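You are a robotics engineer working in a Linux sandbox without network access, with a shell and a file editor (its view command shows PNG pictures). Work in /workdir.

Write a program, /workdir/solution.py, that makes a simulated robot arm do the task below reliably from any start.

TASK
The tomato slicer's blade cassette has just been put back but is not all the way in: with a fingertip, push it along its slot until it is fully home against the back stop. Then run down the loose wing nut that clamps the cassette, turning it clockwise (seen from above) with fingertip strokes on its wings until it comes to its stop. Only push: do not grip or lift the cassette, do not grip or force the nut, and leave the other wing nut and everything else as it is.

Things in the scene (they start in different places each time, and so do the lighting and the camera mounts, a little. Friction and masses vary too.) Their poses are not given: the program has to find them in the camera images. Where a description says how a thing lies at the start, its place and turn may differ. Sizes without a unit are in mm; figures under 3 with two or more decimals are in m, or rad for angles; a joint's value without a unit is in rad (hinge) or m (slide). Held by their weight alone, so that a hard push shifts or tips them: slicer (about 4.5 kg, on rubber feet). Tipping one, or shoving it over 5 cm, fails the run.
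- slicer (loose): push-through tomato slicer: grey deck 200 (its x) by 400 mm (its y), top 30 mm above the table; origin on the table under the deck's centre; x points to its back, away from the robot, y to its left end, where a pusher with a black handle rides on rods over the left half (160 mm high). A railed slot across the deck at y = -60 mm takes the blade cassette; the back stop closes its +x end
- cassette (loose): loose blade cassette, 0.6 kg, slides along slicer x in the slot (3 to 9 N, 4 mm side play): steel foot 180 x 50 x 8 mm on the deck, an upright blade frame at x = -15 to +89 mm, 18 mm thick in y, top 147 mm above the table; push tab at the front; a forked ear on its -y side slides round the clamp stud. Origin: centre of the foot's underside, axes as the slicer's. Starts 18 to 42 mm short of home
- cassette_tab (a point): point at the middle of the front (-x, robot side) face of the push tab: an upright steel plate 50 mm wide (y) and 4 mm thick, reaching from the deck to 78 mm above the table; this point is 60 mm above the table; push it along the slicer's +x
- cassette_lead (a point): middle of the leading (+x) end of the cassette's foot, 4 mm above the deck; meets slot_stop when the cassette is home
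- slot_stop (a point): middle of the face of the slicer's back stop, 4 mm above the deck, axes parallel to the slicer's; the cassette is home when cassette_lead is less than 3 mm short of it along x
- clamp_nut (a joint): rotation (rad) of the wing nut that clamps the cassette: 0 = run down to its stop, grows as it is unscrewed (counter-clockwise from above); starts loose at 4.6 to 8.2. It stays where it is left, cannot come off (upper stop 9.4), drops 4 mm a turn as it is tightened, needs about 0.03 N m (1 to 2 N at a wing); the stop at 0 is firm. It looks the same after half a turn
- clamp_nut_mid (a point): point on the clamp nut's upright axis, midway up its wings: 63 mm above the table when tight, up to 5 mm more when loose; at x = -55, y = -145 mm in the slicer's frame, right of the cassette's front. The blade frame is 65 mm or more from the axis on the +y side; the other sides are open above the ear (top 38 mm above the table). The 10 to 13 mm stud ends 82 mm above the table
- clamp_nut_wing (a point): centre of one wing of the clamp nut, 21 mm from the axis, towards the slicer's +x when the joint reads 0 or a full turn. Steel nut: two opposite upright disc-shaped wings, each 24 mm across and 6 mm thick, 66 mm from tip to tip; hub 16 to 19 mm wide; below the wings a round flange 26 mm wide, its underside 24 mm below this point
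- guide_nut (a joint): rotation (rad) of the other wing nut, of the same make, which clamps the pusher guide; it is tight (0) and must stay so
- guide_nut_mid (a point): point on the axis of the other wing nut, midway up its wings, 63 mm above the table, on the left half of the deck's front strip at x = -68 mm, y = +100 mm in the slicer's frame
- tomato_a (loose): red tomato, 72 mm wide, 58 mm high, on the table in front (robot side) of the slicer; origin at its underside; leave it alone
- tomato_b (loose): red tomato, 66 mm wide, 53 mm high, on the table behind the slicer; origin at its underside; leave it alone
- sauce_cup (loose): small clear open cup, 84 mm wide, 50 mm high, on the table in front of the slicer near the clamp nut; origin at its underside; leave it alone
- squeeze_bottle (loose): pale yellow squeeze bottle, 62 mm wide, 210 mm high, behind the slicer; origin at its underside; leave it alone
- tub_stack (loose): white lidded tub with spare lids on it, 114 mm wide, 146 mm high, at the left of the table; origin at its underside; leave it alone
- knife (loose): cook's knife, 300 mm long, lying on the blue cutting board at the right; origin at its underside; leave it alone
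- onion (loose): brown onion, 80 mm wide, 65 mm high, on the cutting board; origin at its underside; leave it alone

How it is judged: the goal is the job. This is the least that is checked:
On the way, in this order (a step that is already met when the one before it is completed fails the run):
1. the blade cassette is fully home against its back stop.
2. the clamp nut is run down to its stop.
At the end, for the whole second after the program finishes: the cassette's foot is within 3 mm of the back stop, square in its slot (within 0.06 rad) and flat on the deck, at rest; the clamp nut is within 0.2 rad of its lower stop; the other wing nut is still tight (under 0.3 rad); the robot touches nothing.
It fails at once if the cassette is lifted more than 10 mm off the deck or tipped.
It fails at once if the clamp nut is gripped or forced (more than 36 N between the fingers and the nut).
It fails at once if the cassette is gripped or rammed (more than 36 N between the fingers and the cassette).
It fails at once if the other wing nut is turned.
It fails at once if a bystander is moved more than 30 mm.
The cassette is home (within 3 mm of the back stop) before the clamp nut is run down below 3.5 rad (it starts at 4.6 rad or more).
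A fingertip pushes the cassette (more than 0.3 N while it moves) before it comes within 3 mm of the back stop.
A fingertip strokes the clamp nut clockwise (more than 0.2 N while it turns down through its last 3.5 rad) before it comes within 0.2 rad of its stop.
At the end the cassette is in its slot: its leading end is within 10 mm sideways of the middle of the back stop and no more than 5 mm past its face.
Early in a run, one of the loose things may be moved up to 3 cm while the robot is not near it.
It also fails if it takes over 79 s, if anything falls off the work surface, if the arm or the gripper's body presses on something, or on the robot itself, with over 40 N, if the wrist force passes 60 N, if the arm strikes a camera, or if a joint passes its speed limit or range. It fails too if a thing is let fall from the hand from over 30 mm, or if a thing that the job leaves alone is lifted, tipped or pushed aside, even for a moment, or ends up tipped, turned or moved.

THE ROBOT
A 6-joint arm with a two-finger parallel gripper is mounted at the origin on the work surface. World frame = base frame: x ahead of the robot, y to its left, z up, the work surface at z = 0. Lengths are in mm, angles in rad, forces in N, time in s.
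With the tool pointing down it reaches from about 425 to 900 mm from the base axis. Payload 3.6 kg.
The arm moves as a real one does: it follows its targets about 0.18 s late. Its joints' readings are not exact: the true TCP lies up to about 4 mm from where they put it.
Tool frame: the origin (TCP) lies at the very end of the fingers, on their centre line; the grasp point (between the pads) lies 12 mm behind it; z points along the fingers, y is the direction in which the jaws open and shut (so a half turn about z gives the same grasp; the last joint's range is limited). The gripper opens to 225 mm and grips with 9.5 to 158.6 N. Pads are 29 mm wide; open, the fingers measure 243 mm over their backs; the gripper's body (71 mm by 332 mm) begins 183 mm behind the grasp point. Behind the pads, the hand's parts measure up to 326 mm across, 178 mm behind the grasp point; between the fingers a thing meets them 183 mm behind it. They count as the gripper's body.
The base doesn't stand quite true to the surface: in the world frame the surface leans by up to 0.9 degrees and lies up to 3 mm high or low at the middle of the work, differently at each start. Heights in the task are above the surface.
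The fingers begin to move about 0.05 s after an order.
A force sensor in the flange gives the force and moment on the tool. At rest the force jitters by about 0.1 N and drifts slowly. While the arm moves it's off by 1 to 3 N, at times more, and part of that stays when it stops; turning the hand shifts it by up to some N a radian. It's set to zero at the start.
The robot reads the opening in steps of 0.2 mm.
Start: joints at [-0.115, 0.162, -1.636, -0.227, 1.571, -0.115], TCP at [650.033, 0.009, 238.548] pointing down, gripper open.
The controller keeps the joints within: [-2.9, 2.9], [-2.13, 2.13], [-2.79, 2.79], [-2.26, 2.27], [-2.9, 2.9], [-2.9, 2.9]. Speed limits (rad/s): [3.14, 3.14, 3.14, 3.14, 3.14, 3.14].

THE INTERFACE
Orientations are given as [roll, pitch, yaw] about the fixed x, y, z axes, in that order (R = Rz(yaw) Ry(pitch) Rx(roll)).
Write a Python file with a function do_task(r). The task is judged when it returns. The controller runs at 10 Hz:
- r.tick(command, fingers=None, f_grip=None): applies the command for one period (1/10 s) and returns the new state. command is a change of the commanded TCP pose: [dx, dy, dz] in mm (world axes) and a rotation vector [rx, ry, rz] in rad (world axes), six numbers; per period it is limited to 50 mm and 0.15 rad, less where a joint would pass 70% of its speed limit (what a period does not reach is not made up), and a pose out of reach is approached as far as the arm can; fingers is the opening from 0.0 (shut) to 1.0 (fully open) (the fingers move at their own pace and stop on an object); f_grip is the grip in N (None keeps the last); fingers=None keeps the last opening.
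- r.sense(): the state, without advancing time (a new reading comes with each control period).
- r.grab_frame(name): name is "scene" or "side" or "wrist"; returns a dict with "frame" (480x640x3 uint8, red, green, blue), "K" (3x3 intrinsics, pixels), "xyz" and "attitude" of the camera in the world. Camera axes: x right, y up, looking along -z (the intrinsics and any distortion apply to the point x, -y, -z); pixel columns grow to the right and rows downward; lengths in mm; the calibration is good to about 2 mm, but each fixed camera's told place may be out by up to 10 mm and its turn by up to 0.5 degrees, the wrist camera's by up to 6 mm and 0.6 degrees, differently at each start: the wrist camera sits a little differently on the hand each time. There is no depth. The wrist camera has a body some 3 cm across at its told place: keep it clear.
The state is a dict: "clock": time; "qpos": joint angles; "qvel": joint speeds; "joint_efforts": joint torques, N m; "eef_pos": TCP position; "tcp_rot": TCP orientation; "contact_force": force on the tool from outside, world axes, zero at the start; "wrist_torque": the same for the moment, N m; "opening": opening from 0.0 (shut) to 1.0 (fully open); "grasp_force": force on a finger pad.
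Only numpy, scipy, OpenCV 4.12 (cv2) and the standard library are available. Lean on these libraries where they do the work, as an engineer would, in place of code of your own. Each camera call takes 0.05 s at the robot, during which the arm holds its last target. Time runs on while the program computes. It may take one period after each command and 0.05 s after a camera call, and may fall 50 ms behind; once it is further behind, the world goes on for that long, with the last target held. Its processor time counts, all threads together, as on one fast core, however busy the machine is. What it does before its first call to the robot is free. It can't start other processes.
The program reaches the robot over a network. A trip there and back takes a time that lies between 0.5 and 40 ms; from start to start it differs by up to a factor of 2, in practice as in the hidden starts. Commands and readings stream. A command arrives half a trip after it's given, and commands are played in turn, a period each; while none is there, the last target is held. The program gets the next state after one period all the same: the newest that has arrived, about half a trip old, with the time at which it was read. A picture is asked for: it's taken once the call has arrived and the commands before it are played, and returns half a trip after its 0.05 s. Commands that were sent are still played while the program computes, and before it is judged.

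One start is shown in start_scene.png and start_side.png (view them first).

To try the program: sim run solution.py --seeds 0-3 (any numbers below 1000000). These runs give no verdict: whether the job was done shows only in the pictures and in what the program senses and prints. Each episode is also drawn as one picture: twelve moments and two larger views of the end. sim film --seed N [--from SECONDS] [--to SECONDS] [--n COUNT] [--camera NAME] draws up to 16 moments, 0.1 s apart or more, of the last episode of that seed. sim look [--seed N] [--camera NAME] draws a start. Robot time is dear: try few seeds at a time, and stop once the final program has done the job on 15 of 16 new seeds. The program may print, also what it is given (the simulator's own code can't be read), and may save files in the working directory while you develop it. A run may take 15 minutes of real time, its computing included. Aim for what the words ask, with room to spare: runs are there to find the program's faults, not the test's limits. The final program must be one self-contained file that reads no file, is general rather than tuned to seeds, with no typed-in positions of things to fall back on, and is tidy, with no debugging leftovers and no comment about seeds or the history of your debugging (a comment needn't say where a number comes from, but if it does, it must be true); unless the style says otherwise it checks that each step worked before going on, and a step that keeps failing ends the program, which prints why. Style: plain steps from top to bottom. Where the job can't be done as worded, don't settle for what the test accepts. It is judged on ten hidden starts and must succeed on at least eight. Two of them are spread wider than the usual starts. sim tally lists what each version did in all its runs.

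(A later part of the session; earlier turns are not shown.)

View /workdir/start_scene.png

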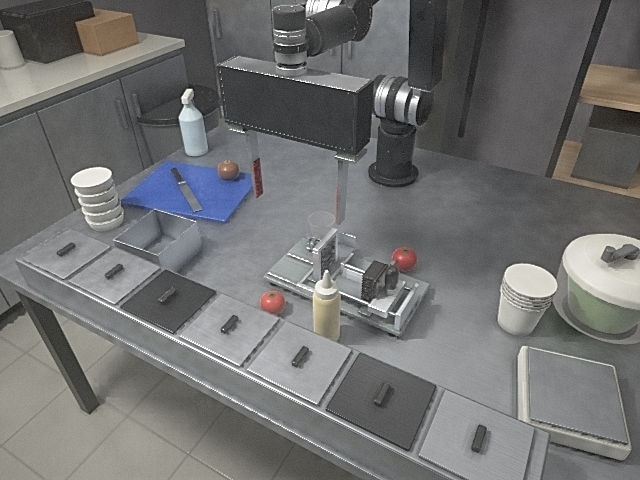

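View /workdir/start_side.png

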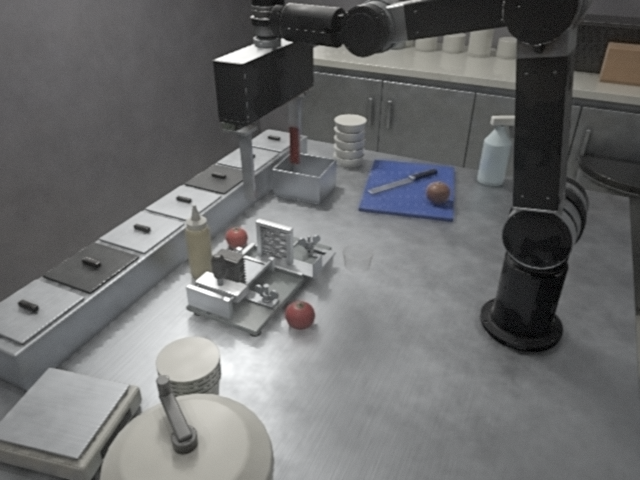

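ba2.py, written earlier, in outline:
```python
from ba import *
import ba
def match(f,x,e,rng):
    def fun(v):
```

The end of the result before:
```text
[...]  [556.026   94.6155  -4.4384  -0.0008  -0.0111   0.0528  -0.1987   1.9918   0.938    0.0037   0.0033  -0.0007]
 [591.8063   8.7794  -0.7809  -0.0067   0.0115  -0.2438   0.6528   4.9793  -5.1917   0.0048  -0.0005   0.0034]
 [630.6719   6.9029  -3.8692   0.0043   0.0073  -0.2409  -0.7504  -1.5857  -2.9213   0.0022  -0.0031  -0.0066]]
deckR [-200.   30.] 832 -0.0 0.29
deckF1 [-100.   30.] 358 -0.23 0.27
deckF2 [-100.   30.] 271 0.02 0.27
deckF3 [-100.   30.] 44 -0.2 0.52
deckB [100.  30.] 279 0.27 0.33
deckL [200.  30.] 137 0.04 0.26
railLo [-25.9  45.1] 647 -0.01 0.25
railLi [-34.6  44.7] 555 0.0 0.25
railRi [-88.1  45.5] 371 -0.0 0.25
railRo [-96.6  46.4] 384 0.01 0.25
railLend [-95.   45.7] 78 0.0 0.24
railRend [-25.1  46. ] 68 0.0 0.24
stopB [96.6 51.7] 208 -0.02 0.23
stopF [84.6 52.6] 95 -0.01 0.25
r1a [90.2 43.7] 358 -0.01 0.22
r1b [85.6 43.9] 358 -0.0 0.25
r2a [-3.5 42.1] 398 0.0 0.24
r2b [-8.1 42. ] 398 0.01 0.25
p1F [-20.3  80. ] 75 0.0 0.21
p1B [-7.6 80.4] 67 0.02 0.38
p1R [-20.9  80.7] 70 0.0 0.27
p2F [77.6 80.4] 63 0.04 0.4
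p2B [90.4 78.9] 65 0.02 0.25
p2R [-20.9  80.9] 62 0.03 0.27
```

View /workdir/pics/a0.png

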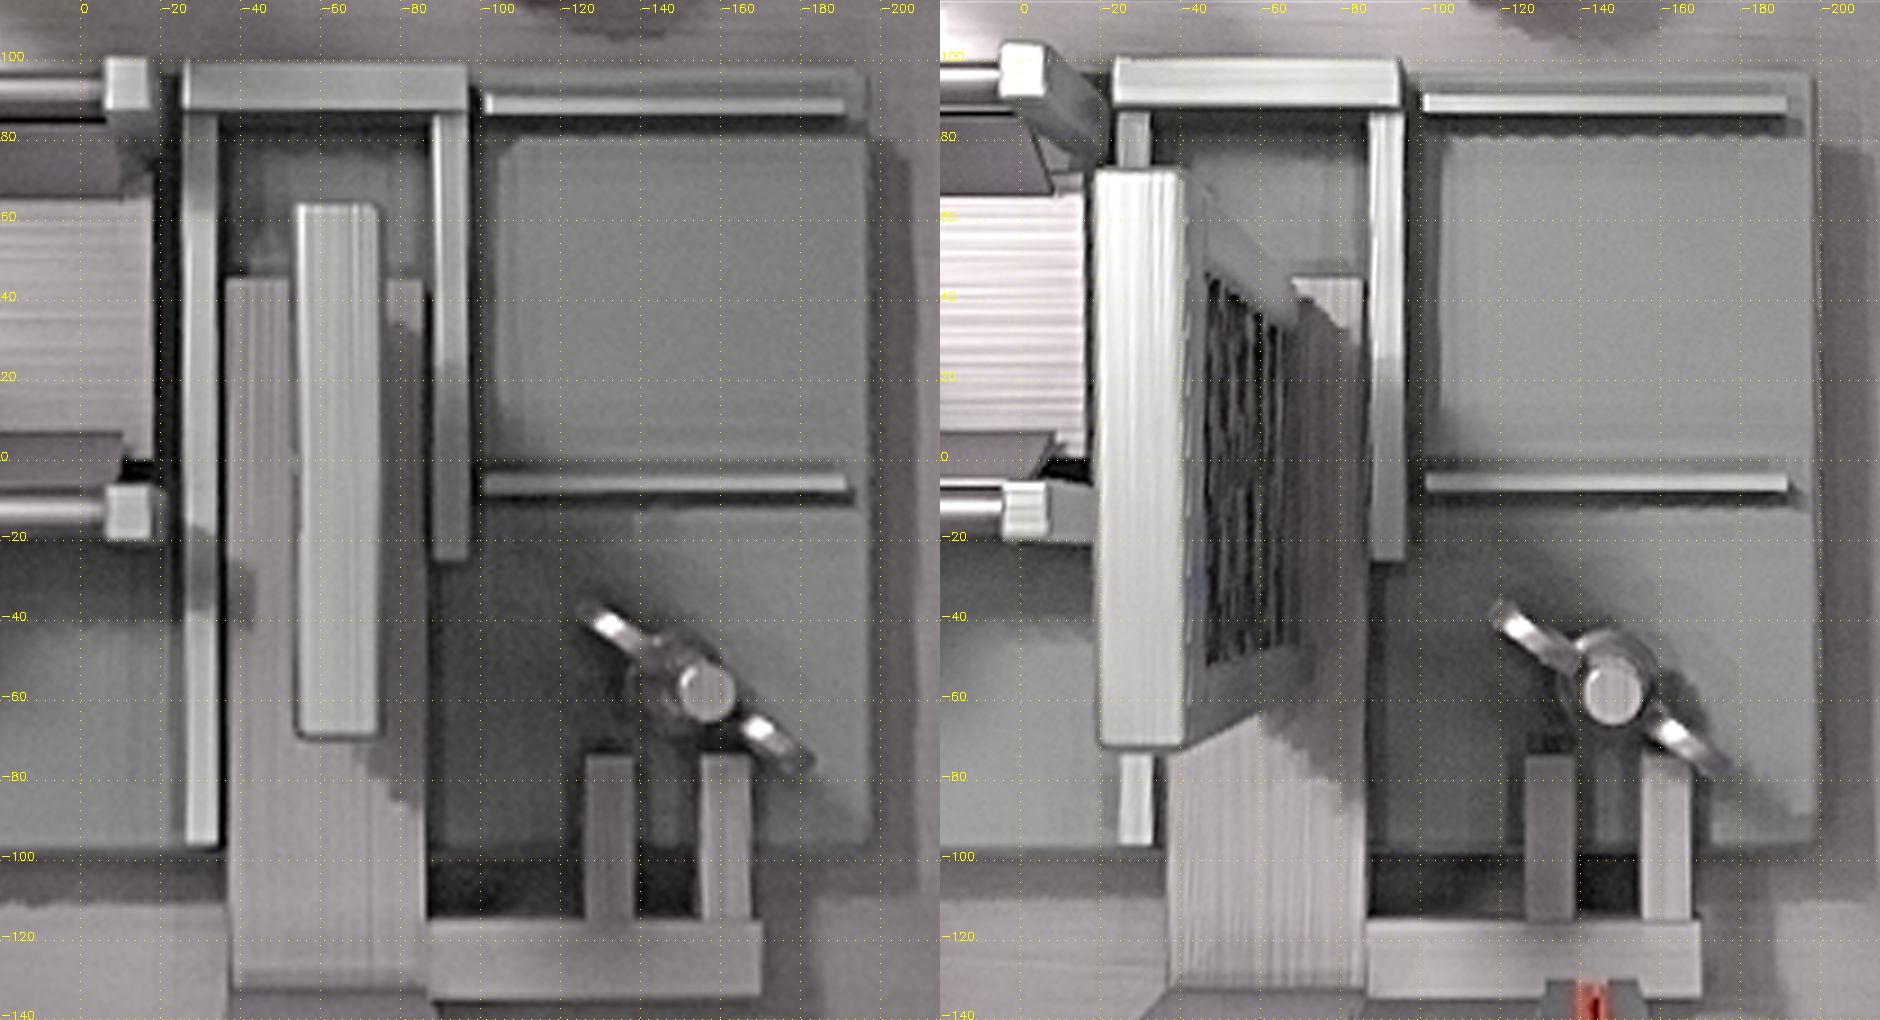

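```bash
cd /workdir; cat > ba3.py <<'E'
from ba2 import *
X,E=pickle.load(open('data/X.pkl','rb'))
def P2(f,x,p,k):
    uv=P(f,x,p); K=np.array(f['K']); q=(uv-K[:2,2])/K[0,0]
    return K[:2,2]+K[0,0]*q*(1+k[0]+k[1]*(q**2).sum(-1,keepdims=True))
def studs(f,x,c):
    a=np.arange(16)*np.pi/8; ring=np.c_[np.cos(a),np.sin(a),0*a]; best=None
    from itertools import product
    off=np.array(list(product(np.arange(-4,4.1,.25),repeat=2))); off=np.c_[off,0*off[:,0]]
    S=lambda p:(lambda q:map_coordinates(f['g'],[q[...,1],q[...,0]],order=1,mode='nearest'))(P(f,x,p))
    sc=np.sqrt(np.abs(S(c+off[:,None]+ring*5.4)-S(c+off[:,None]+ring*7.2))).mean(1)-np.sqrt(S(c+off[:,None]+ring*4).std(1))
    return P(f,x,c+off[sc.argmax()])
def tri(fs,x,uvs,c):
    s=least_squares(lambda p:np.concatenate([P(f,x,p)-u for f,u in zip(fs,uvs)]),c,loss='cauchy',f_scale=.5); return s.x.round(1),np.median(abs(s.fun)).round(2)
for (p,o),x in zip(D,X):
    for f in o: match(f,x,E[0],2)
    for c in ([-55,-146,85.],[-68,99,85.]):
        fs=o[2:]; print(tri(fs,x,[studs(f,x,np.array(c)) for f in fs],c),end=' ')
    # frame top side edges
    for lat,pol in((-52,-1),(-70,1)):
        e=['f',0,-25,35,lat,150,1,pol]; M=[]
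        for f in o[1:]:
            p=pts(e); uv=P(f,x,p); d=uv[-1]-uv[0]; d/=np.linalg.norm(d); n=np.array([-d[1],d[0]])
            if (P(f,x,pts(e,e[4]+1))[0]-uv[0])@n<0: n=-n
            s=np.arange(-5,5,.2); q=uv[:,None]+s[:,None]*n
            S=lambda q:map_coordinates(f['g'],[q[...,1],q[...,0]],order=1,mode='nearest').mean(0)
            M.append((f,uv+s[((S(q+.5*n)-S(q-.5*n))*pol).argmax()]*n,n))
        print(least_squares(lambda v:np.concatenate([(P(f,x,pts(e,*v))-u)@n for f,u,n in M]),e[4:6],loss='cauchy',f_scale=.4).x.round(1),end=' ')
    M=[(f,pts(e))+match(f,x,e,2) for f in o[1:] for e in E]
    s=least_squares(lambda v:np.concatenate([(P2(f,v,p[k],v[12:])-u[k])@n for f,p,k,u,n in M]),np.r_[x,0,0],loss='cauchy',f_scale=.4,x_scale='jac'); print('\n   ',s.x.round(4),np.median(abs(s.fun)))
ims=[]
for (p,o),x in zip(D,X):
    red=np.min([(lambda i:(i[...,0]-i[...,1:].max(2))/(i[...,0]+20))(f['frame'].astype('f4')) for f in o[:3]],0)
    im=np.clip(red*400,0,255).astype('u1'); ims.append(cv2.resize(np.hstack([im[240:350,110:210],im[240:350,435:535]]),None,fx=4,fy=4))
    f=o[2]; s=f['state']; Rt=R.from_euler('xyz',s['tcp_rot']).as_matrix()
    Rc=R.from_euler('xyz',f['attitude']).as_matrix()@np.diag([1,-1,-1])
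    n,lab,st,_=cv2.connectedComponentsWithStats((cv2.resize(red,None,fx=4,fy=4)>.2).astype('u1'))
    for i in sorted(np.argsort(-st[1:,4])[:2]+1,key=lambda i:st[i,0]):
        c=max(cv2.findContours((lab==i).astype('u1'),0,1)[0],key=len); q=(cv2.approxPolyN(c,4).reshape(4,2)+.5)/4-.5
        d=np.c_[q,np.ones(4)]@np.linalg.inv(f['K']).T@R.from_rotvec(x[9:12]).as_matrix().T@Rc.T@Rt
        c0=Rt.T@(f['xyz']+Rc@x[6:9]-s['eef_pos']); yy=112.5*np.sign(d[0,1])
        pp=c0+d*((yy-c0[1])/d[:,1:2]); print(pp[np.lexsort((pp[:,0]>0,pp[:,2]>-40))].round(1).tolist())
cv2.imwrite('pics/a0.png',np.vstack([np.hstack(ims[:2]),np.hstack(ims[2:])]))
E
python3 ba3.py
```

View /workdir/pics/a0.png

```text
(array([ -55. , -146.4,   86.3]), np.float64(0.16)) (array([-68. ,  98. ,  88.6]), np.float64(0.11)) [-54.4 151. ] [-68.9 150.7] 
    [523.3173 247.2046  -4.0531   0.0017   0.0131   0.2741   3.2143   0.0592   1.9616   0.0047   0.0027   0.0037  -0.0037  -0.0047] 0.23314788221859495
(array([ -54.9, -146.9,   85.4]), np.float64(0.15)) (array([-67.9,  97.1,  89. ]), np.float64(0.15)) [-54.9 150.2] [-69.9 150.8] 
    [556.2598  94.5804  -4.7631  -0.0017  -0.0163   0.0519  -0.6504   2.9364   0.1108   0.0057   0.004    0.0006   0.0023   0.0025] 0.2614805986584493
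(array([ -55. , -146.9,   84.3]), np.float64(0.16)) (array([-67.5,  98. ,  88.1]), np.float64(0.26)) [-54.8 150.7] [-69.1 148.1] 
    [591.661    8.752   -0.5123  -0.0074   0.0158  -0.2445   0.6352   4.8626  -2.6196   0.0043  -0.0006   0.0041  -0.0062  -0.0043] 0.25482953798943875
(array([ -55.1, -147.3,   84.3]), np.float64(0.17)) (array([-68.3,  97.4,  89.1]), np.float64(0.13)) [-54.4 150.8] [-70.2 148.6] 
    [630.6373   7.0138  -3.8431   0.0059   0.0077  -0.24    -0.3793  -2.1806  -2.1044   0.001   -0.0037  -0.0079  -0.001   -0.0037] 0.25791947053886943
[[-14.0, -112.5, -110.7], [15.4, -112.5, -111.4], [-13.4, -112.5, -5.1], [15.2, -112.5, -4.3]]
[[-14.6, 112.5, -113.6], [15.0, 112.5, -111.6], [-13.6, 112.5, -4.0], [14.9, 112.5, -4.7]]
[[-15.0, -112.5, -112.4], [15.7, -112.5, -113.2], [-14.6, -112.5, -3.3], [15.8, -112.5, -3.9]]
[[-13.9, 112.5, -115.8], [16.2, 112.5, -116.6], [-13.8, 112.5, -3.5], [16.5, 112.5, -3.7]]
[[-15.0, -112.5, -110.6], [15.0, -112.5, -111.7], [-14.7, -112.5, -3.4], [15.2, -112.5, -3.5]]
[[-12.4, 112.5, -110.9], [15.2, 112.5, -110.5], [-11.2, 112.5, -9.0], [15.0, 112.5, -6.4]]
[[-14.4, -112.5, -112.3], [15.7, -112.5, -111.9], [-14.2, -112.5, -4.9], [15.3, -112.5, -5.1]]
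[[-13.7, 112.5, -109.7], [15.0, 112.5, -110.5], [-13.1, 112.5, -4.4], [16.1, 112.5, -5.0]]
```

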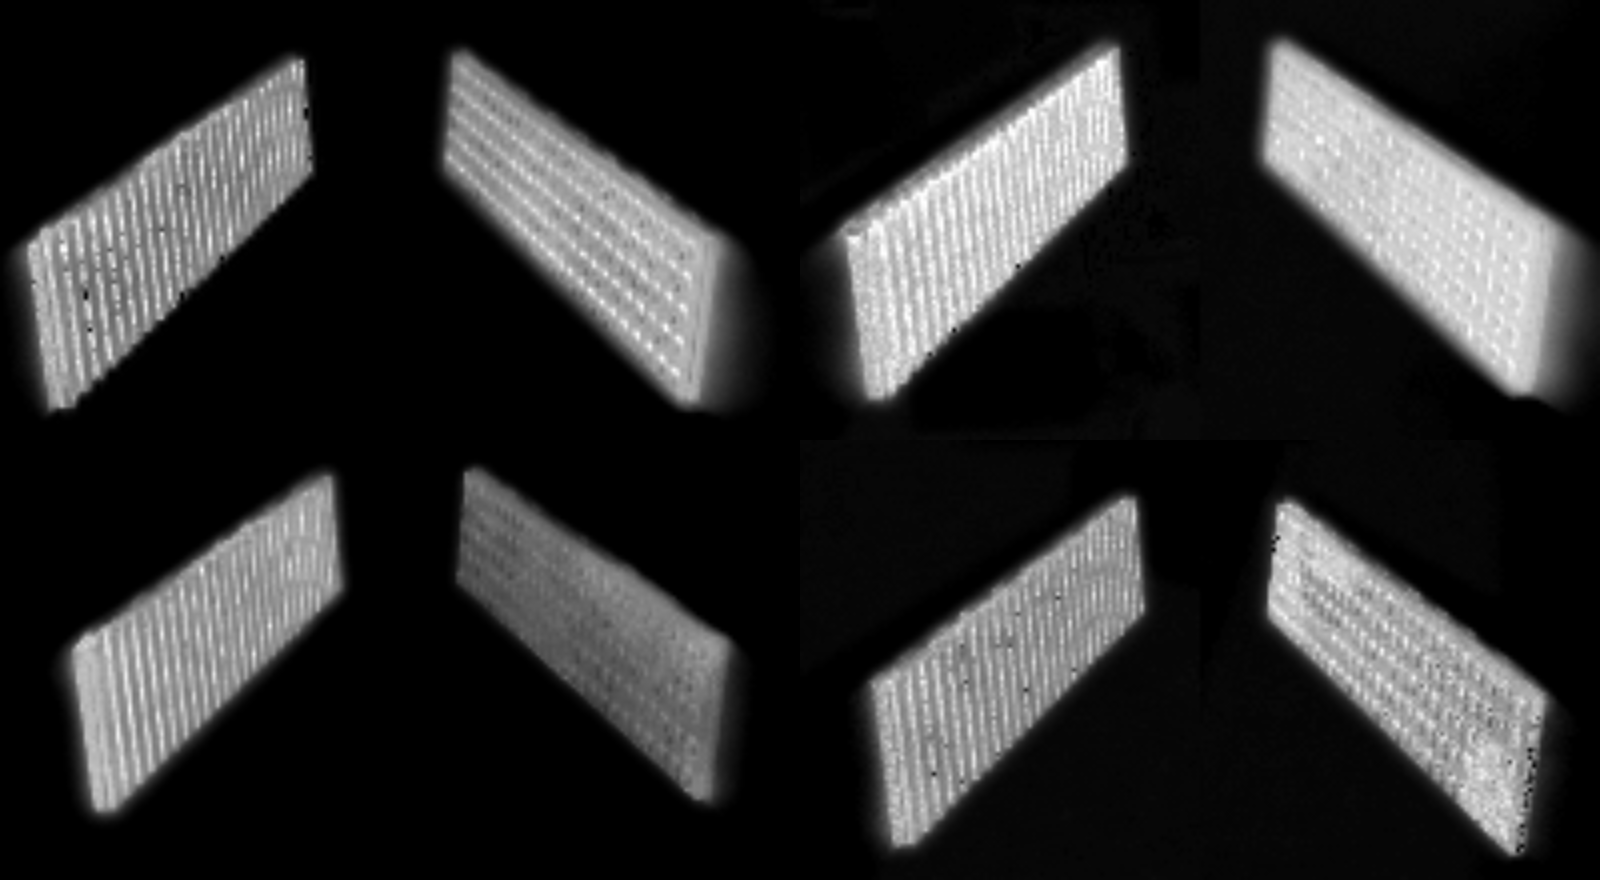

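```bash
cd /workdir; cat > solution.py <<'E'
"""Push the tomato slicer's cassette home, then run its clamp nut down.

The shut fingers serve as one fingertip. The wrist camera finds the slicer, the
cassette and the nut's wings; the force sensor finds the two stops.
Lengths are in mm, angles in rad, forces in N. Places are in the slicer's frame
unless they are called world.
"""
from collections import namedtuple

import cv2
import numpy as np
from scipy.ndimage import map_coordinates
from scipy.optimize import least_squares
from scipy.spatial.transform import Rotation

PERIOD = 0.1
X, Y = 0, 1

# The hand. Pad corners are in the tool frame, with the gripper fully open.
TIP_HALF = np.array([14.5, 9.0])
PAD_CORNERS = np.array([(x, y, z) for y in (-112.5, 112.5)
                        for z in (-112.0, -4.3) for x in (-14.2, 15.5)])

# A straight edge runs along one axis from start to end, at a given offset on the
# other axis and a given height. Its sign is +1 if it is brighter towards larger
# offsets, -1 if it is darker and 0 if it may be either.
Edge = namedtuple("Edge", "along start end offset height sign")
SLICER_EDGES = [
    Edge(X, -92, 92, -198.2, 26.8, 0), Edge(X, -92, -50, 201.8, 26.8, 0),    # deck ends
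    Edge(Y, -18, 62, -100, 26.8, 0), Edge(Y, 127, 192, -100, 26.8, 0),       # deck front
    Edge(Y, -193, -103, 100, 26.8, 0),                                       # deck back
    Edge(X, -92, 80, -24.1, 41.9, -1), Edge(X, -92, 80, -32.8, 41.5, 1),     # left rail
    Edge(X, -15, 80, -86.3, 42.3, -1), Edge(X, -15, 80, -94.8, 43.2, 1),     # right rail
    Edge(Y, -30, -26, -95.0, 42.5, 1), Edge(Y, -92, -88, -25.1, 42.8, 1),    # rail ends
    Edge(Y, -88, -28, 96.6, 48.5, -1), Edge(Y, -80, -36, 84.6, 49.4, 1),     # back stop
    Edge(Y, -183, -103, 90.2, 40.5, -1), Edge(Y, -183, -103, 85.6, 40.7, 1),  # back rib
    Edge(Y, -183, -103, -3.5, 38.9, -1), Edge(Y, -183, -103, -8.1, 38.8, 1),  # middle rib
    Edge(Y, -14, -8, -20.3, 77, 1), Edge(Y, -14, -8, -7.6, 77, -1),          # front post
    Edge(X, -18, -11, -19.1, 77, 1),
    Edge(Y, -14, -8, 77.6, 77, 1), Edge(Y, -14, -8, 90.4, 77, -1),           # back post
    Edge(X, 80, 88, -19.1, 77, 1),
]
# The cassette's cross edges, as they lie when it is home.
CASSETTE_EDGES = [
    Edge(Y, -66, -54, -20, 147, 0), Edge(Y, -66, -54, 84, 147, 0),           # blade frame
    Edge(Y, -80, -40, -95, 78, 0),                                           # tab
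    Edge(Y, -160, -92, -95, 38, 0), Edge(Y, -120, -92, -75, 38, 0),          # ear
]
BLADE_FRAME_ROOM = np.array([[-65, -70, 38], [85, -50, 147]])
SLOT_Y = -60.0
TAB_HOME_X = -95.0
NUT_AXIS = np.array([-55.0, -145.0])

# Where the fingertip goes.
SURVEY_WORLD = np.array([530.0, 80.0, 320.0])
HIGH_VIEW = (-110, SLOT_Y, 225)
TAB_VIEW = (-135, SLOT_Y, 115)
NUT_VIEW = (-125, NUT_AXIS[Y], 115)
CLEAR_Z = 100.0
PUSH_Z = 60.0
STROKE_Z = 54.0
STROKE_RADIUS = 17.0    # from the nut's axis to the nearest point of the fingertip

# Speeds, mm/s.
TRAVEL_SPEED = 160.0
DESCENT_SPEED = 30.0
WORK_SPEED = 18.0
CREEP_SPEED = 3.0

# Forces.
BUMP_FORCE = 6.0
CASSETTE_STOP_FORCE = 14.0
NUT_STOP_FORCE = 6.0

HOME_TOLERANCE = 2.0
NUT_TOLERANCE = 0.15
TRIES = 3


class StepFailed(Exception):
    """A step did not work, and trying again did not help."""


class Pose:
    """A frame's place and turn in the world."""

    def __init__(self, origin, rotation):
        self.origin = np.array(origin, float)
        self.rotation = rotation

    def to_world(self, points):
        return np.asarray(points, float) @ self.rotation.as_matrix().T + self.origin

    def from_world(self, points):
        return (np.asarray(points, float) - self.origin) @ self.rotation.as_matrix()

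    def shifted(self, change):
        """This pose after a shift and a rotation vector, both in its own axes."""
        return Pose(self.to_world(change[:3]), self.rotation * Rotation.from_rotvec(change[3:]))

    @property
    def yaw(self):
        return self.rotation.as_euler("xyz")[2]


# ---------------------------------------------------------------- seeing

class View:
    """One wrist picture, with the poses of the camera and the tool."""

    def __init__(self, shot, state, mount=np.zeros(6)):
        self.rgb = shot["frame"]
        self.K = np.array(shot["K"])
        turn = Rotation.from_euler("xyz", shot["attitude"]) * Rotation.from_euler("x", np.pi)
        self.camera = Pose(shot["xyz"], turn).shifted(mount)
        self.tool = Pose(state["eef_pos"], Rotation.from_euler("xyz", state["tcp_rot"]))
        grey = cv2.cvtColor(self.rgb, cv2.COLOR_RGB2GRAY).astype(np.float32)
        self.log_grey = np.log(cv2.GaussianBlur(grey, (0, 0), 0.7) + 20)

    def pixels(self, frame, points, camera=None):
        rays = (camera or self.camera).from_world(frame.to_world(points)) @ self.K.T
        return rays[..., :2] / rays[..., 2:]

    def sample(self, pixels):
        return map_coordinates(self.log_grey, [pixels[..., 1], pixels[..., 0]],
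                               order=1, mode="nearest")

    def contrast(self, frame, points, step):
        """Change of log brightness from points - step to points + step."""
        return (self.sample(self.pixels(frame, points + step))
                - self.sample(self.pixels(frame, points - step)))

    def shows(self, frame, points):
        """Whether points are in the picture and clear of the hand, its fingers shut."""
        u, v = np.moveaxis(self.pixels(frame, points), -1, 0)
        behind_fingers = (v > 240) & (abs(u - self.K[0, 2]) < 20 + 0.2 * (v - 240))
        return (u > 4) & (u < 635) & (v > 4) & (v < 325) & ~behind_fingers


def find_pad_corners(views):
    """Pixels of the red pads' corners, in the order of PAD_CORNERS.

    The pads are the only red things that keep their place in all the views.
    """
    rgb = np.array([view.rgb for view in views], np.float32)
    red = ((rgb[..., 0] - rgb[..., 1:].max(-1)) / (rgb[..., 0] + 20)).min(0)
    red = cv2.GaussianBlur(red, (0, 0), 0.7)
    corners, zoom = [], 4
    for expected in views[-1].pixels(views[-1].tool, PAD_CORNERS).reshape(2, 4, 2):
        low, high = (expected.min(0) - 25).astype(int), (expected.max(0) + 25).astype(int)
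        patch = cv2.resize(red[low[1]:high[1], low[0]:high[0]], None, fx=zoom, fy=zoom)
        mask = (patch > 0.5 * np.percentile(patch, 92)).astype(np.uint8)
        outlines = cv2.findContours(mask, cv2.RETR_EXTERNAL, cv2.CHAIN_APPROX_NONE)[0]
        if not outlines:
            raise StepFailed("the finger pads are not to be seen")
        quad = cv2.approxPolyN(max(outlines, key=cv2.contourArea), 4).reshape(-1, 2)
        quad = (quad + 0.5) / zoom - 0.5 + low
        corners += [quad[np.linalg.norm(quad - corner, axis=1).argmin()]
                    for corner in expected + quad.mean(0) - expected.mean(0)]
    return np.array(corners)


def find_camera_mount(views):
    """Correction of the wrist camera's told pose, from where it sees the open pads."""
    view, corners = views[-1], find_pad_corners(views)
    spread = np.array([3, 3, 3, 0.004, 0.004, 0.004])

    def misfit(mount):
        pixels = view.pixels(view.tool, PAD_CORNERS, view.camera.shifted(mount))
        return np.r_[(pixels - corners).ravel() / 0.6, mount / spread]

    fit = least_squares(misfit, np.zeros(6), loss="soft_l1", x_scale=spread)
    if np.median(abs(fit.fun)) > 2:
        raise StepFailed("the wrist camera can't be calibrated on the finger pads")
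    return fit.x


def edge_points(edge, spacing=6):
    count = max(2, int((edge.end - edge.start) / spacing))
    points = np.tile([edge.offset, edge.offset, edge.height], (count, 1)).astype(float)
    points[:, edge.along] = np.linspace(edge.start, edge.end, count)
    return points


def search_slicer(view):
    """Rough pose of the slicer: the best match of its edges, over all places and turns."""
    cell, size, half = 3.0, np.array([240, 340]), np.array([36, 70])
    templates = {}
    for edge in SLICER_EDGES:
        level = min((27, 43, 77), key=lambda z: abs(z - edge.height))
        template = templates.setdefault(level, np.zeros(2 * half + 1, np.float32))
        rows, columns = (np.round(edge_points(edge, 1)[:, :2] / cell).astype(int) + half).T
        template[rows, columns] = 1 if edge.along == Y else -1

    picture = cv2.GaussianBlur(view.log_grey, (0, 0), 0.7)
    to_pixels = view.K @ view.camera.rotation.as_matrix().T
    best_score, best = -np.inf, None
    for yaw in np.arange(-0.9, 0.91, 0.025):
        middle = Pose(view.camera.origin * [1, 1, 0], Rotation.from_euler("z", yaw))
        corner = middle.to_world([*(-cell * size / 2), 0])
        axes = cell * middle.rotation.as_matrix()
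        score = 0
        for level, template in templates.items():
            plane = np.c_[axes[:, Y], axes[:, X], corner + [0, 0, level] - view.camera.origin]
            flat = cv2.warpPerspective(picture, to_pixels @ plane, size[::-1].tolist(),
                                       flags=cv2.WARP_INVERSE_MAP | cv2.INTER_LINEAR,
                                       borderMode=cv2.BORDER_REPLICATE)
            across_x, across_y = abs(cv2.Sobel(flat, -1, 0, 1)), abs(cv2.Sobel(flat, -1, 1, 0))
            lean = (across_x - across_y) / (across_x + across_y + 0.4)
            score += cv2.matchTemplate(lean - cv2.blur(lean, (9, 9)), template, cv2.TM_CCORR)
        _, peak, _, (column, row) = cv2.minMaxLoc(score)
        if peak > best_score:
            best_score = peak
            best = Pose(corner + axes[:, :2] @ (half + [row, column]), middle.rotation)
    return best


def match_edges(view, slicer, reach):
    """The slicer's edge points in sight, the pixels where they are found, their normals."""
    eye = slicer.from_world(view.camera.origin)
    shifts = np.arange(-reach, reach + 0.1, 0.25)
    matches = []
    for edge in SLICER_EDGES:
        points = edge_points(edge)
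        crossings = (BLADE_FRAME_ROOM[:, None] - points) / (eye - points + 1e-9)
        hidden = crossings.min(0).max(1) < crossings.max(0).min(1)
        pixels = view.pixels(slicer, points)
        tangent = (pixels[-1] - pixels[0]) / np.linalg.norm(pixels[-1] - pixels[0])
        normal = tangent[::-1] * ([-1, 1] if edge.along == Y else [1, -1]) * -1
        probes = (pixels[:, None, None] + shifts[:, None, None] * normal
                  + np.arange(-2, 3)[:, None] * tangent)
        rise = (view.sample(probes + normal / 2) - view.sample(probes - normal / 2)).mean(2)
        rise = rise * edge.sign if edge.sign else abs(rise)
        found = pixels + shifts[rise.argmax(1), None] * normal
        keep = view.shows(slicer, points) & ~hidden & (rise.max(1) > 0.015)
        matches.append(np.c_[points, found, np.tile(normal, (len(points), 1))][keep])
    return np.split(np.vstack(matches), [3, 5], axis=1)


def fit_slicer(views, slicer):
    """The slicer's pose refined on the views, or None if its edges don't fit them."""
    scale = np.array([1, 1, 1, 0.005, 0.005, 0.005])
    for reach in (6, 4, 3, 3):
        matches = [match_edges(view, slicer, reach) for view in views]

        def misfit(change):
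            pose = slicer.shifted(change)
            errors = [((view.pixels(pose, points) - found) * normals).sum(1)
                      for view, (points, found, normals) in zip(views, matches)]
            lean = pose.rotation.as_euler("xyz")[:2]
            return np.concatenate(errors + [lean / 0.01])

        fit = least_squares(misfit, np.zeros(6), loss="soft_l1", f_scale=0.3,
                            x_scale=scale, max_nfev=12)
        slicer = slicer.shifted(fit.x)
    fits = len(fit.fun) > 60 * len(views) and np.mean(abs(fit.fun) < 0.8) > 0.6
    return slicer if fits and abs(slicer.origin[2]) < 15 else None


def measure_gap(views, slicer):
    """How far the cassette is short of home."""
    gaps = np.arange(-4, 60, 0.25)
    score = np.zeros(len(gaps))
    for view in views:
        for edge in CASSETTE_EDGES:
            points = edge_points(edge, 2) - gaps[:, None, None] * [1, 0, 0]
            rise = view.contrast(slicer, points, [0.7, 0, 0]) * view.shows(slicer, points)
            score += np.sqrt(abs(rise.mean(1)))
    return gaps[score.argmax()]


def measure_wings(views, slicer):
    """Direction of the clamp nut's wings, between -pi/2 and pi/2: 0 as at its stop."""
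    angles = np.arange(-np.pi / 2, np.pi / 2, 0.02)
    radial = np.c_[np.cos(angles), np.sin(angles), 0 * angles][:, None]
    across = np.cross([0, 0, 1], radial)
    radii = np.arange(14.0, 32.0)[:, None]
    rim = [*NUT_AXIS, 65] + np.sqrt(12 ** 2 - (radii - 21) ** 2) * [0, 0, 1]
    score = np.zeros(len(angles))
    for view in views:
        for wing in (1, -1):
            for face in (3, -3):
                points = rim + wing * radii * radial + face * across
                rise = abs(view.contrast(slicer, points, 0.8 * across))
                slope = abs(view.contrast(slicer, points, 0.8 * radial))
                score += (rise / (rise + slope + 0.1)).mean(1)
    return angles[score.argmax()]
E
cat > t1.py <<'E'
from solution import *
import pickle,glob,time
np.set_printoptions(suppress=True,linewidth=200,precision=3)
XX,_=pickle.load(open('data/X.pkl','rb')); ims=[]
for pk,x in zip(sorted(glob.glob('data/c1*')),XX):
    p,o=pickle.load(open(pk,'rb')); t=time.process_time()
    vs=[View(f,f['state']) for f in o[:2]]
    print(find_pad_corners(vs).shape); m=find_camera_mount(vs); print(m,x[6:])
    V=[View(f,f['state'],m) for f in o]
    ref=Pose(x[:3],Rotation.from_euler('xyz',x[3:6])).shifted(np.array([0,-1.8,3.2,0,0,0]))
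    for i in (1,7): s=search_slicer(V[i]); print('coarse',ref.from_world(s.origin),s.yaw-ref.yaw)
    for ids in ([7],[8],[9],[7,8],[8,9],[7,8,9]):
        vv=[V[i] for i in ids]; q=fit_slicer(vv,s)
        if q is None: print(ids,None); continue
        print(ids,ref.from_world(q.to_world([-55,-145,60]))-[-55,-145,60],ref.from_world(q.to_world([-100,-60,60]))-[-100,-60,60],round(q.yaw-ref.yaw,4),measure_gap(vv,q),round(measure_wings(vv,q),2))
    print(time.process_time()-t)
E
python3 t1.py
```

```text
(8, 2)
[ 3.301 -0.75  -0.229  0.001  0.002  0.   ] [ 3.31   0.346 -0.121  0.005  0.003  0.003]
coarse [-0.07   1.149  0.823] 0.0004808269094040418
coarse [-1.803  1.829  0.802] 0.0004808269094040418
[7] None
[8] None
[9] None
[7, 8] None
[8, 9] None
[7, 8, 9] None
3.0935046649999998
(8, 2)
[-1.188  1.123  2.26  -0.001  0.004 -0.   ] [-0.199  1.992  0.938  0.004  0.003 -0.001]
coarse [-1.124  1.959  1.251] -0.0027996699528980012
coarse [-2.85  1.58  1.27] -0.0027996699528980012
[7] None
[8] None
[9] None
[7, 8] None
[8, 9] None
[7, 8, 9] None
3.206305716
(8, 2)
[-0.131  4.038 -4.406  0.001 -0.     0.004] [ 0.653  4.979 -5.192  0.005 -0.001  0.003]
coarse [ 0.34  -1.272 -2.436] -0.006234405875179039
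coarse [ 1.543  0.502 -2.41 ] 0.01876559412482101
[7] None
[8] None
[9] None
[7, 8] None
[8, 9] None
[7, 8, 9] None
1.7751098340000002
(8, 2)
[-0.191 -1.8   -3.222 -0.    -0.004 -0.003] [-0.75  -1.586 -2.921  0.002 -0.003 -0.007]
coarse [ 0.424 -1.663  0.687] -0.00908324294173024
coarse [0.193 0.967 0.674] -0.00908324294173024
[7] None
[8] [ 3.136 -3.631 -2.439] [ 2.469 -4.001 -0.909] 0.0077 30.25 -0.71
[9] None
[7, 8] None
[8, 9] None
[7, 8, 9] None
2.348055992000001
```

```bash
cd /workdir; python3 - <<'E'
s=open('solution.py').read()
s=s.replace("""        normal = tangent[::-1] * ([-1, 1] if edge.along == Y else [1, -1]) * -1
""","""        outward = view.pixels(slicer, points[0] + np.eye(3)[1 - edge.along]) - pixels[0]
        normal = tangent[::-1] * [-1, 1]
        normal *= np.sign(normal @ outward)
""")
open('solution.py','w').write(s)
E
OMP_NUM_THREADS=1 python3 t1.py
```

```text
(8, 2)
[ 3.301 -0.75  -0.229  0.001  0.002  0.   ] [ 3.31   0.346 -0.121  0.005  0.003  0.003]
coarse [-0.07   1.149  0.823] 0.0004808269094040418
coarse [-1.803  1.829  0.802] 0.0004808269094040418
[7] [-0.631  0.72  -0.198] [-0.791  0.634  0.198] 0.0019 33.0 0.29
[8] [-0.14   0.506 -0.605] [-0.362  0.386 -0.046] 0.0027 35.25 0.29
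[9] [-0.259  0.732 -0.226] [-0.473  0.614  0.617] 0.0026 32.5 -0.03
[7, 8] [-0.336  0.651 -0.309] [-0.461  0.582  0.357] 0.0016 33.5 0.29
[8, 9] [-0.216  0.616 -0.131] [-0.387  0.521  0.594] 0.0021 32.75 0.29
[7, 8, 9] [-0.287  0.658 -0.087] [-0.45   0.568  0.656] 0.002 33.0 0.31
2.898124256
(8, 2)
[-1.188  1.123  2.26  -0.001  0.004 -0.   ] [-0.199  1.992  0.938  0.004  0.003 -0.001]
coarse [-1.124  1.959  1.251] -0.0027996699528980012
coarse [-2.85  1.58  1.27] -0.0027996699528980012
[7] [-1.212  0.93  -1.468] [-1.119  0.979 -1.181] -0.0011 38.75 0.95
[8] [-1.193  0.864 -1.003] [-0.928  1.004 -0.979] -0.0031 38.5 0.97
[9] [-0.592  0.675 -2.368] [-0.442  0.744 -1.032] -0.0016 39.0 0.97
[7, 8] [-1.147  0.866 -0.983] [-0.991  0.948 -0.678] -0.0018 38.75 0.95
[8, 9] [-0.903  0.82  -1.03 ] [-0.673  0.94  -0.524] -0.0027 39.0 0.97
[7, 8, 9] [-0.946  0.838 -1.132] [-0.806  0.91  -0.625] -0.0016 38.75 0.97
1.842253017
(8, 2)
[-0.131  4.038 -4.406  0.001 -0.     0.004] [ 0.653  4.979 -5.192  0.005 -0.001  0.003]
coarse [ 0.34  -1.272 -2.436] -0.006234405875179039
coarse [ 1.543  0.502 -2.41 ] 0.01876559412482101
[7] [-0.382  0.886 -1.667] [-0.335  0.908 -0.888] -0.0006 27.5 1.47
[8] [-0.808  0.568 -1.447] [-0.655  0.649 -1.643] -0.0017 24.5 1.47
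[9] [-0.295  0.79  -1.031] [-0.248  0.807  0.123] -0.0005 25.0 1.49
[7, 8] [-0.405  0.766 -1.086] [-0.29   0.824 -0.411] -0.0014 27.5 1.47
[8, 9] [-0.522  0.645 -0.541] [-0.387  0.714  0.069] -0.0016 24.5 1.47
[7, 8, 9] [-0.397  0.775 -0.711] [-0.316  0.815 -0.048] -0.001 27.5 1.47
1.804099505
(8, 2)
[-0.191 -1.8   -3.222 -0.    -0.004 -0.003] [-0.75  -1.586 -2.921  0.002 -0.003 -0.007]
coarse [ 0.424 -1.663  0.687] -0.00908324294173024
coarse [0.193 0.967 0.674] -0.00908324294173024
[7] [-1.264 -0.343  0.061] [-0.912 -0.157  0.195] -0.0041 25.75 -0.69
[8] [-1.22  -0.747  0.006] [-0.812 -0.532 -0.049] -0.0048 25.75 -0.69
[9] [-0.657 -0.346 -0.247] [-0.253 -0.136  0.451] -0.0047 26.5 -0.69
[7, 8] [-1.129 -0.537  0.224] [-0.705 -0.315  0.44 ] -0.005 26.25 -0.71
[8, 9] [-0.96  -0.595  0.191] [-0.532 -0.37   0.48 ] -0.005 26.25 -0.69
[7, 8, 9] [-1.045 -0.465  0.191] [-0.611 -0.237  0.387] -0.0051 26.0 -0.69
2.047537105999999
```

```bash
cd /workdir; cat > t2.py <<'E'
from solution import *
import pickle,glob
def rect(v,q,z,x0,x1,y0,y1,s):
    Xg,Yg=np.meshgrid(np.arange(x1,x0,-1/s),np.arange(y1,y0,-1/s),indexing='ij')
    uv=v.pixels(q,np.dstack([Xg,Yg,0*Xg+z])).astype('f4')
    return cv2.remap(np.ascontiguousarray(v.rgb[:,:,::-1]),uv[...,0],uv[...,1],cv2.INTER_CUBIC)
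def plot(curves,w=480,h=400):
    im=np.full((h,w,3),255,'u1'); m=max(abs(c).max() for c in curves)
    for c,col in zip(curves,[(0,0,255),(0,160,0),(255,0,0),(0,0,0),(200,0,200),(0,160,200),(120,120,120)]):
        cv2.polylines(im,[np.c_[np.linspace(0,w,len(c)),h/2-c/m*h*.48].astype('i4')],False,col,1,cv2.LINE_AA)
    return im
if __name__=='__main__':
  rows=[]
  for pk in sorted(glob.glob('data/c1*')):
    p,o=pickle.load(open(pk,'rb'))
    m=find_camera_mount([View(f,f['state']) for f in o[:2]]); V=[View(f,f['state'],m) for f in o]
    q=fit_slicer(V[7:10],search_slicer(V[7])); gaps=np.arange(15,50,.25); row=[]
    for v in (V[7],V[8]):
        row.append(plot([v.contrast(q,edge_points(e,2)-gaps[:,None,None]*[1,0,0],[.7,0,0]).mean(1) for e in CASSETTE_EDGES]))
    row+=[rect(V[9],q,70,-95,-15,-185,-105,5),rect(V[8],q,38,-145,-65,-130,-30,5)]
    rows.append(np.hstack(row))
  cv2.imwrite('pics/a0.png',np.vstack(rows))
E
python3 t2.py
```

View /workdir/pics/a0.png

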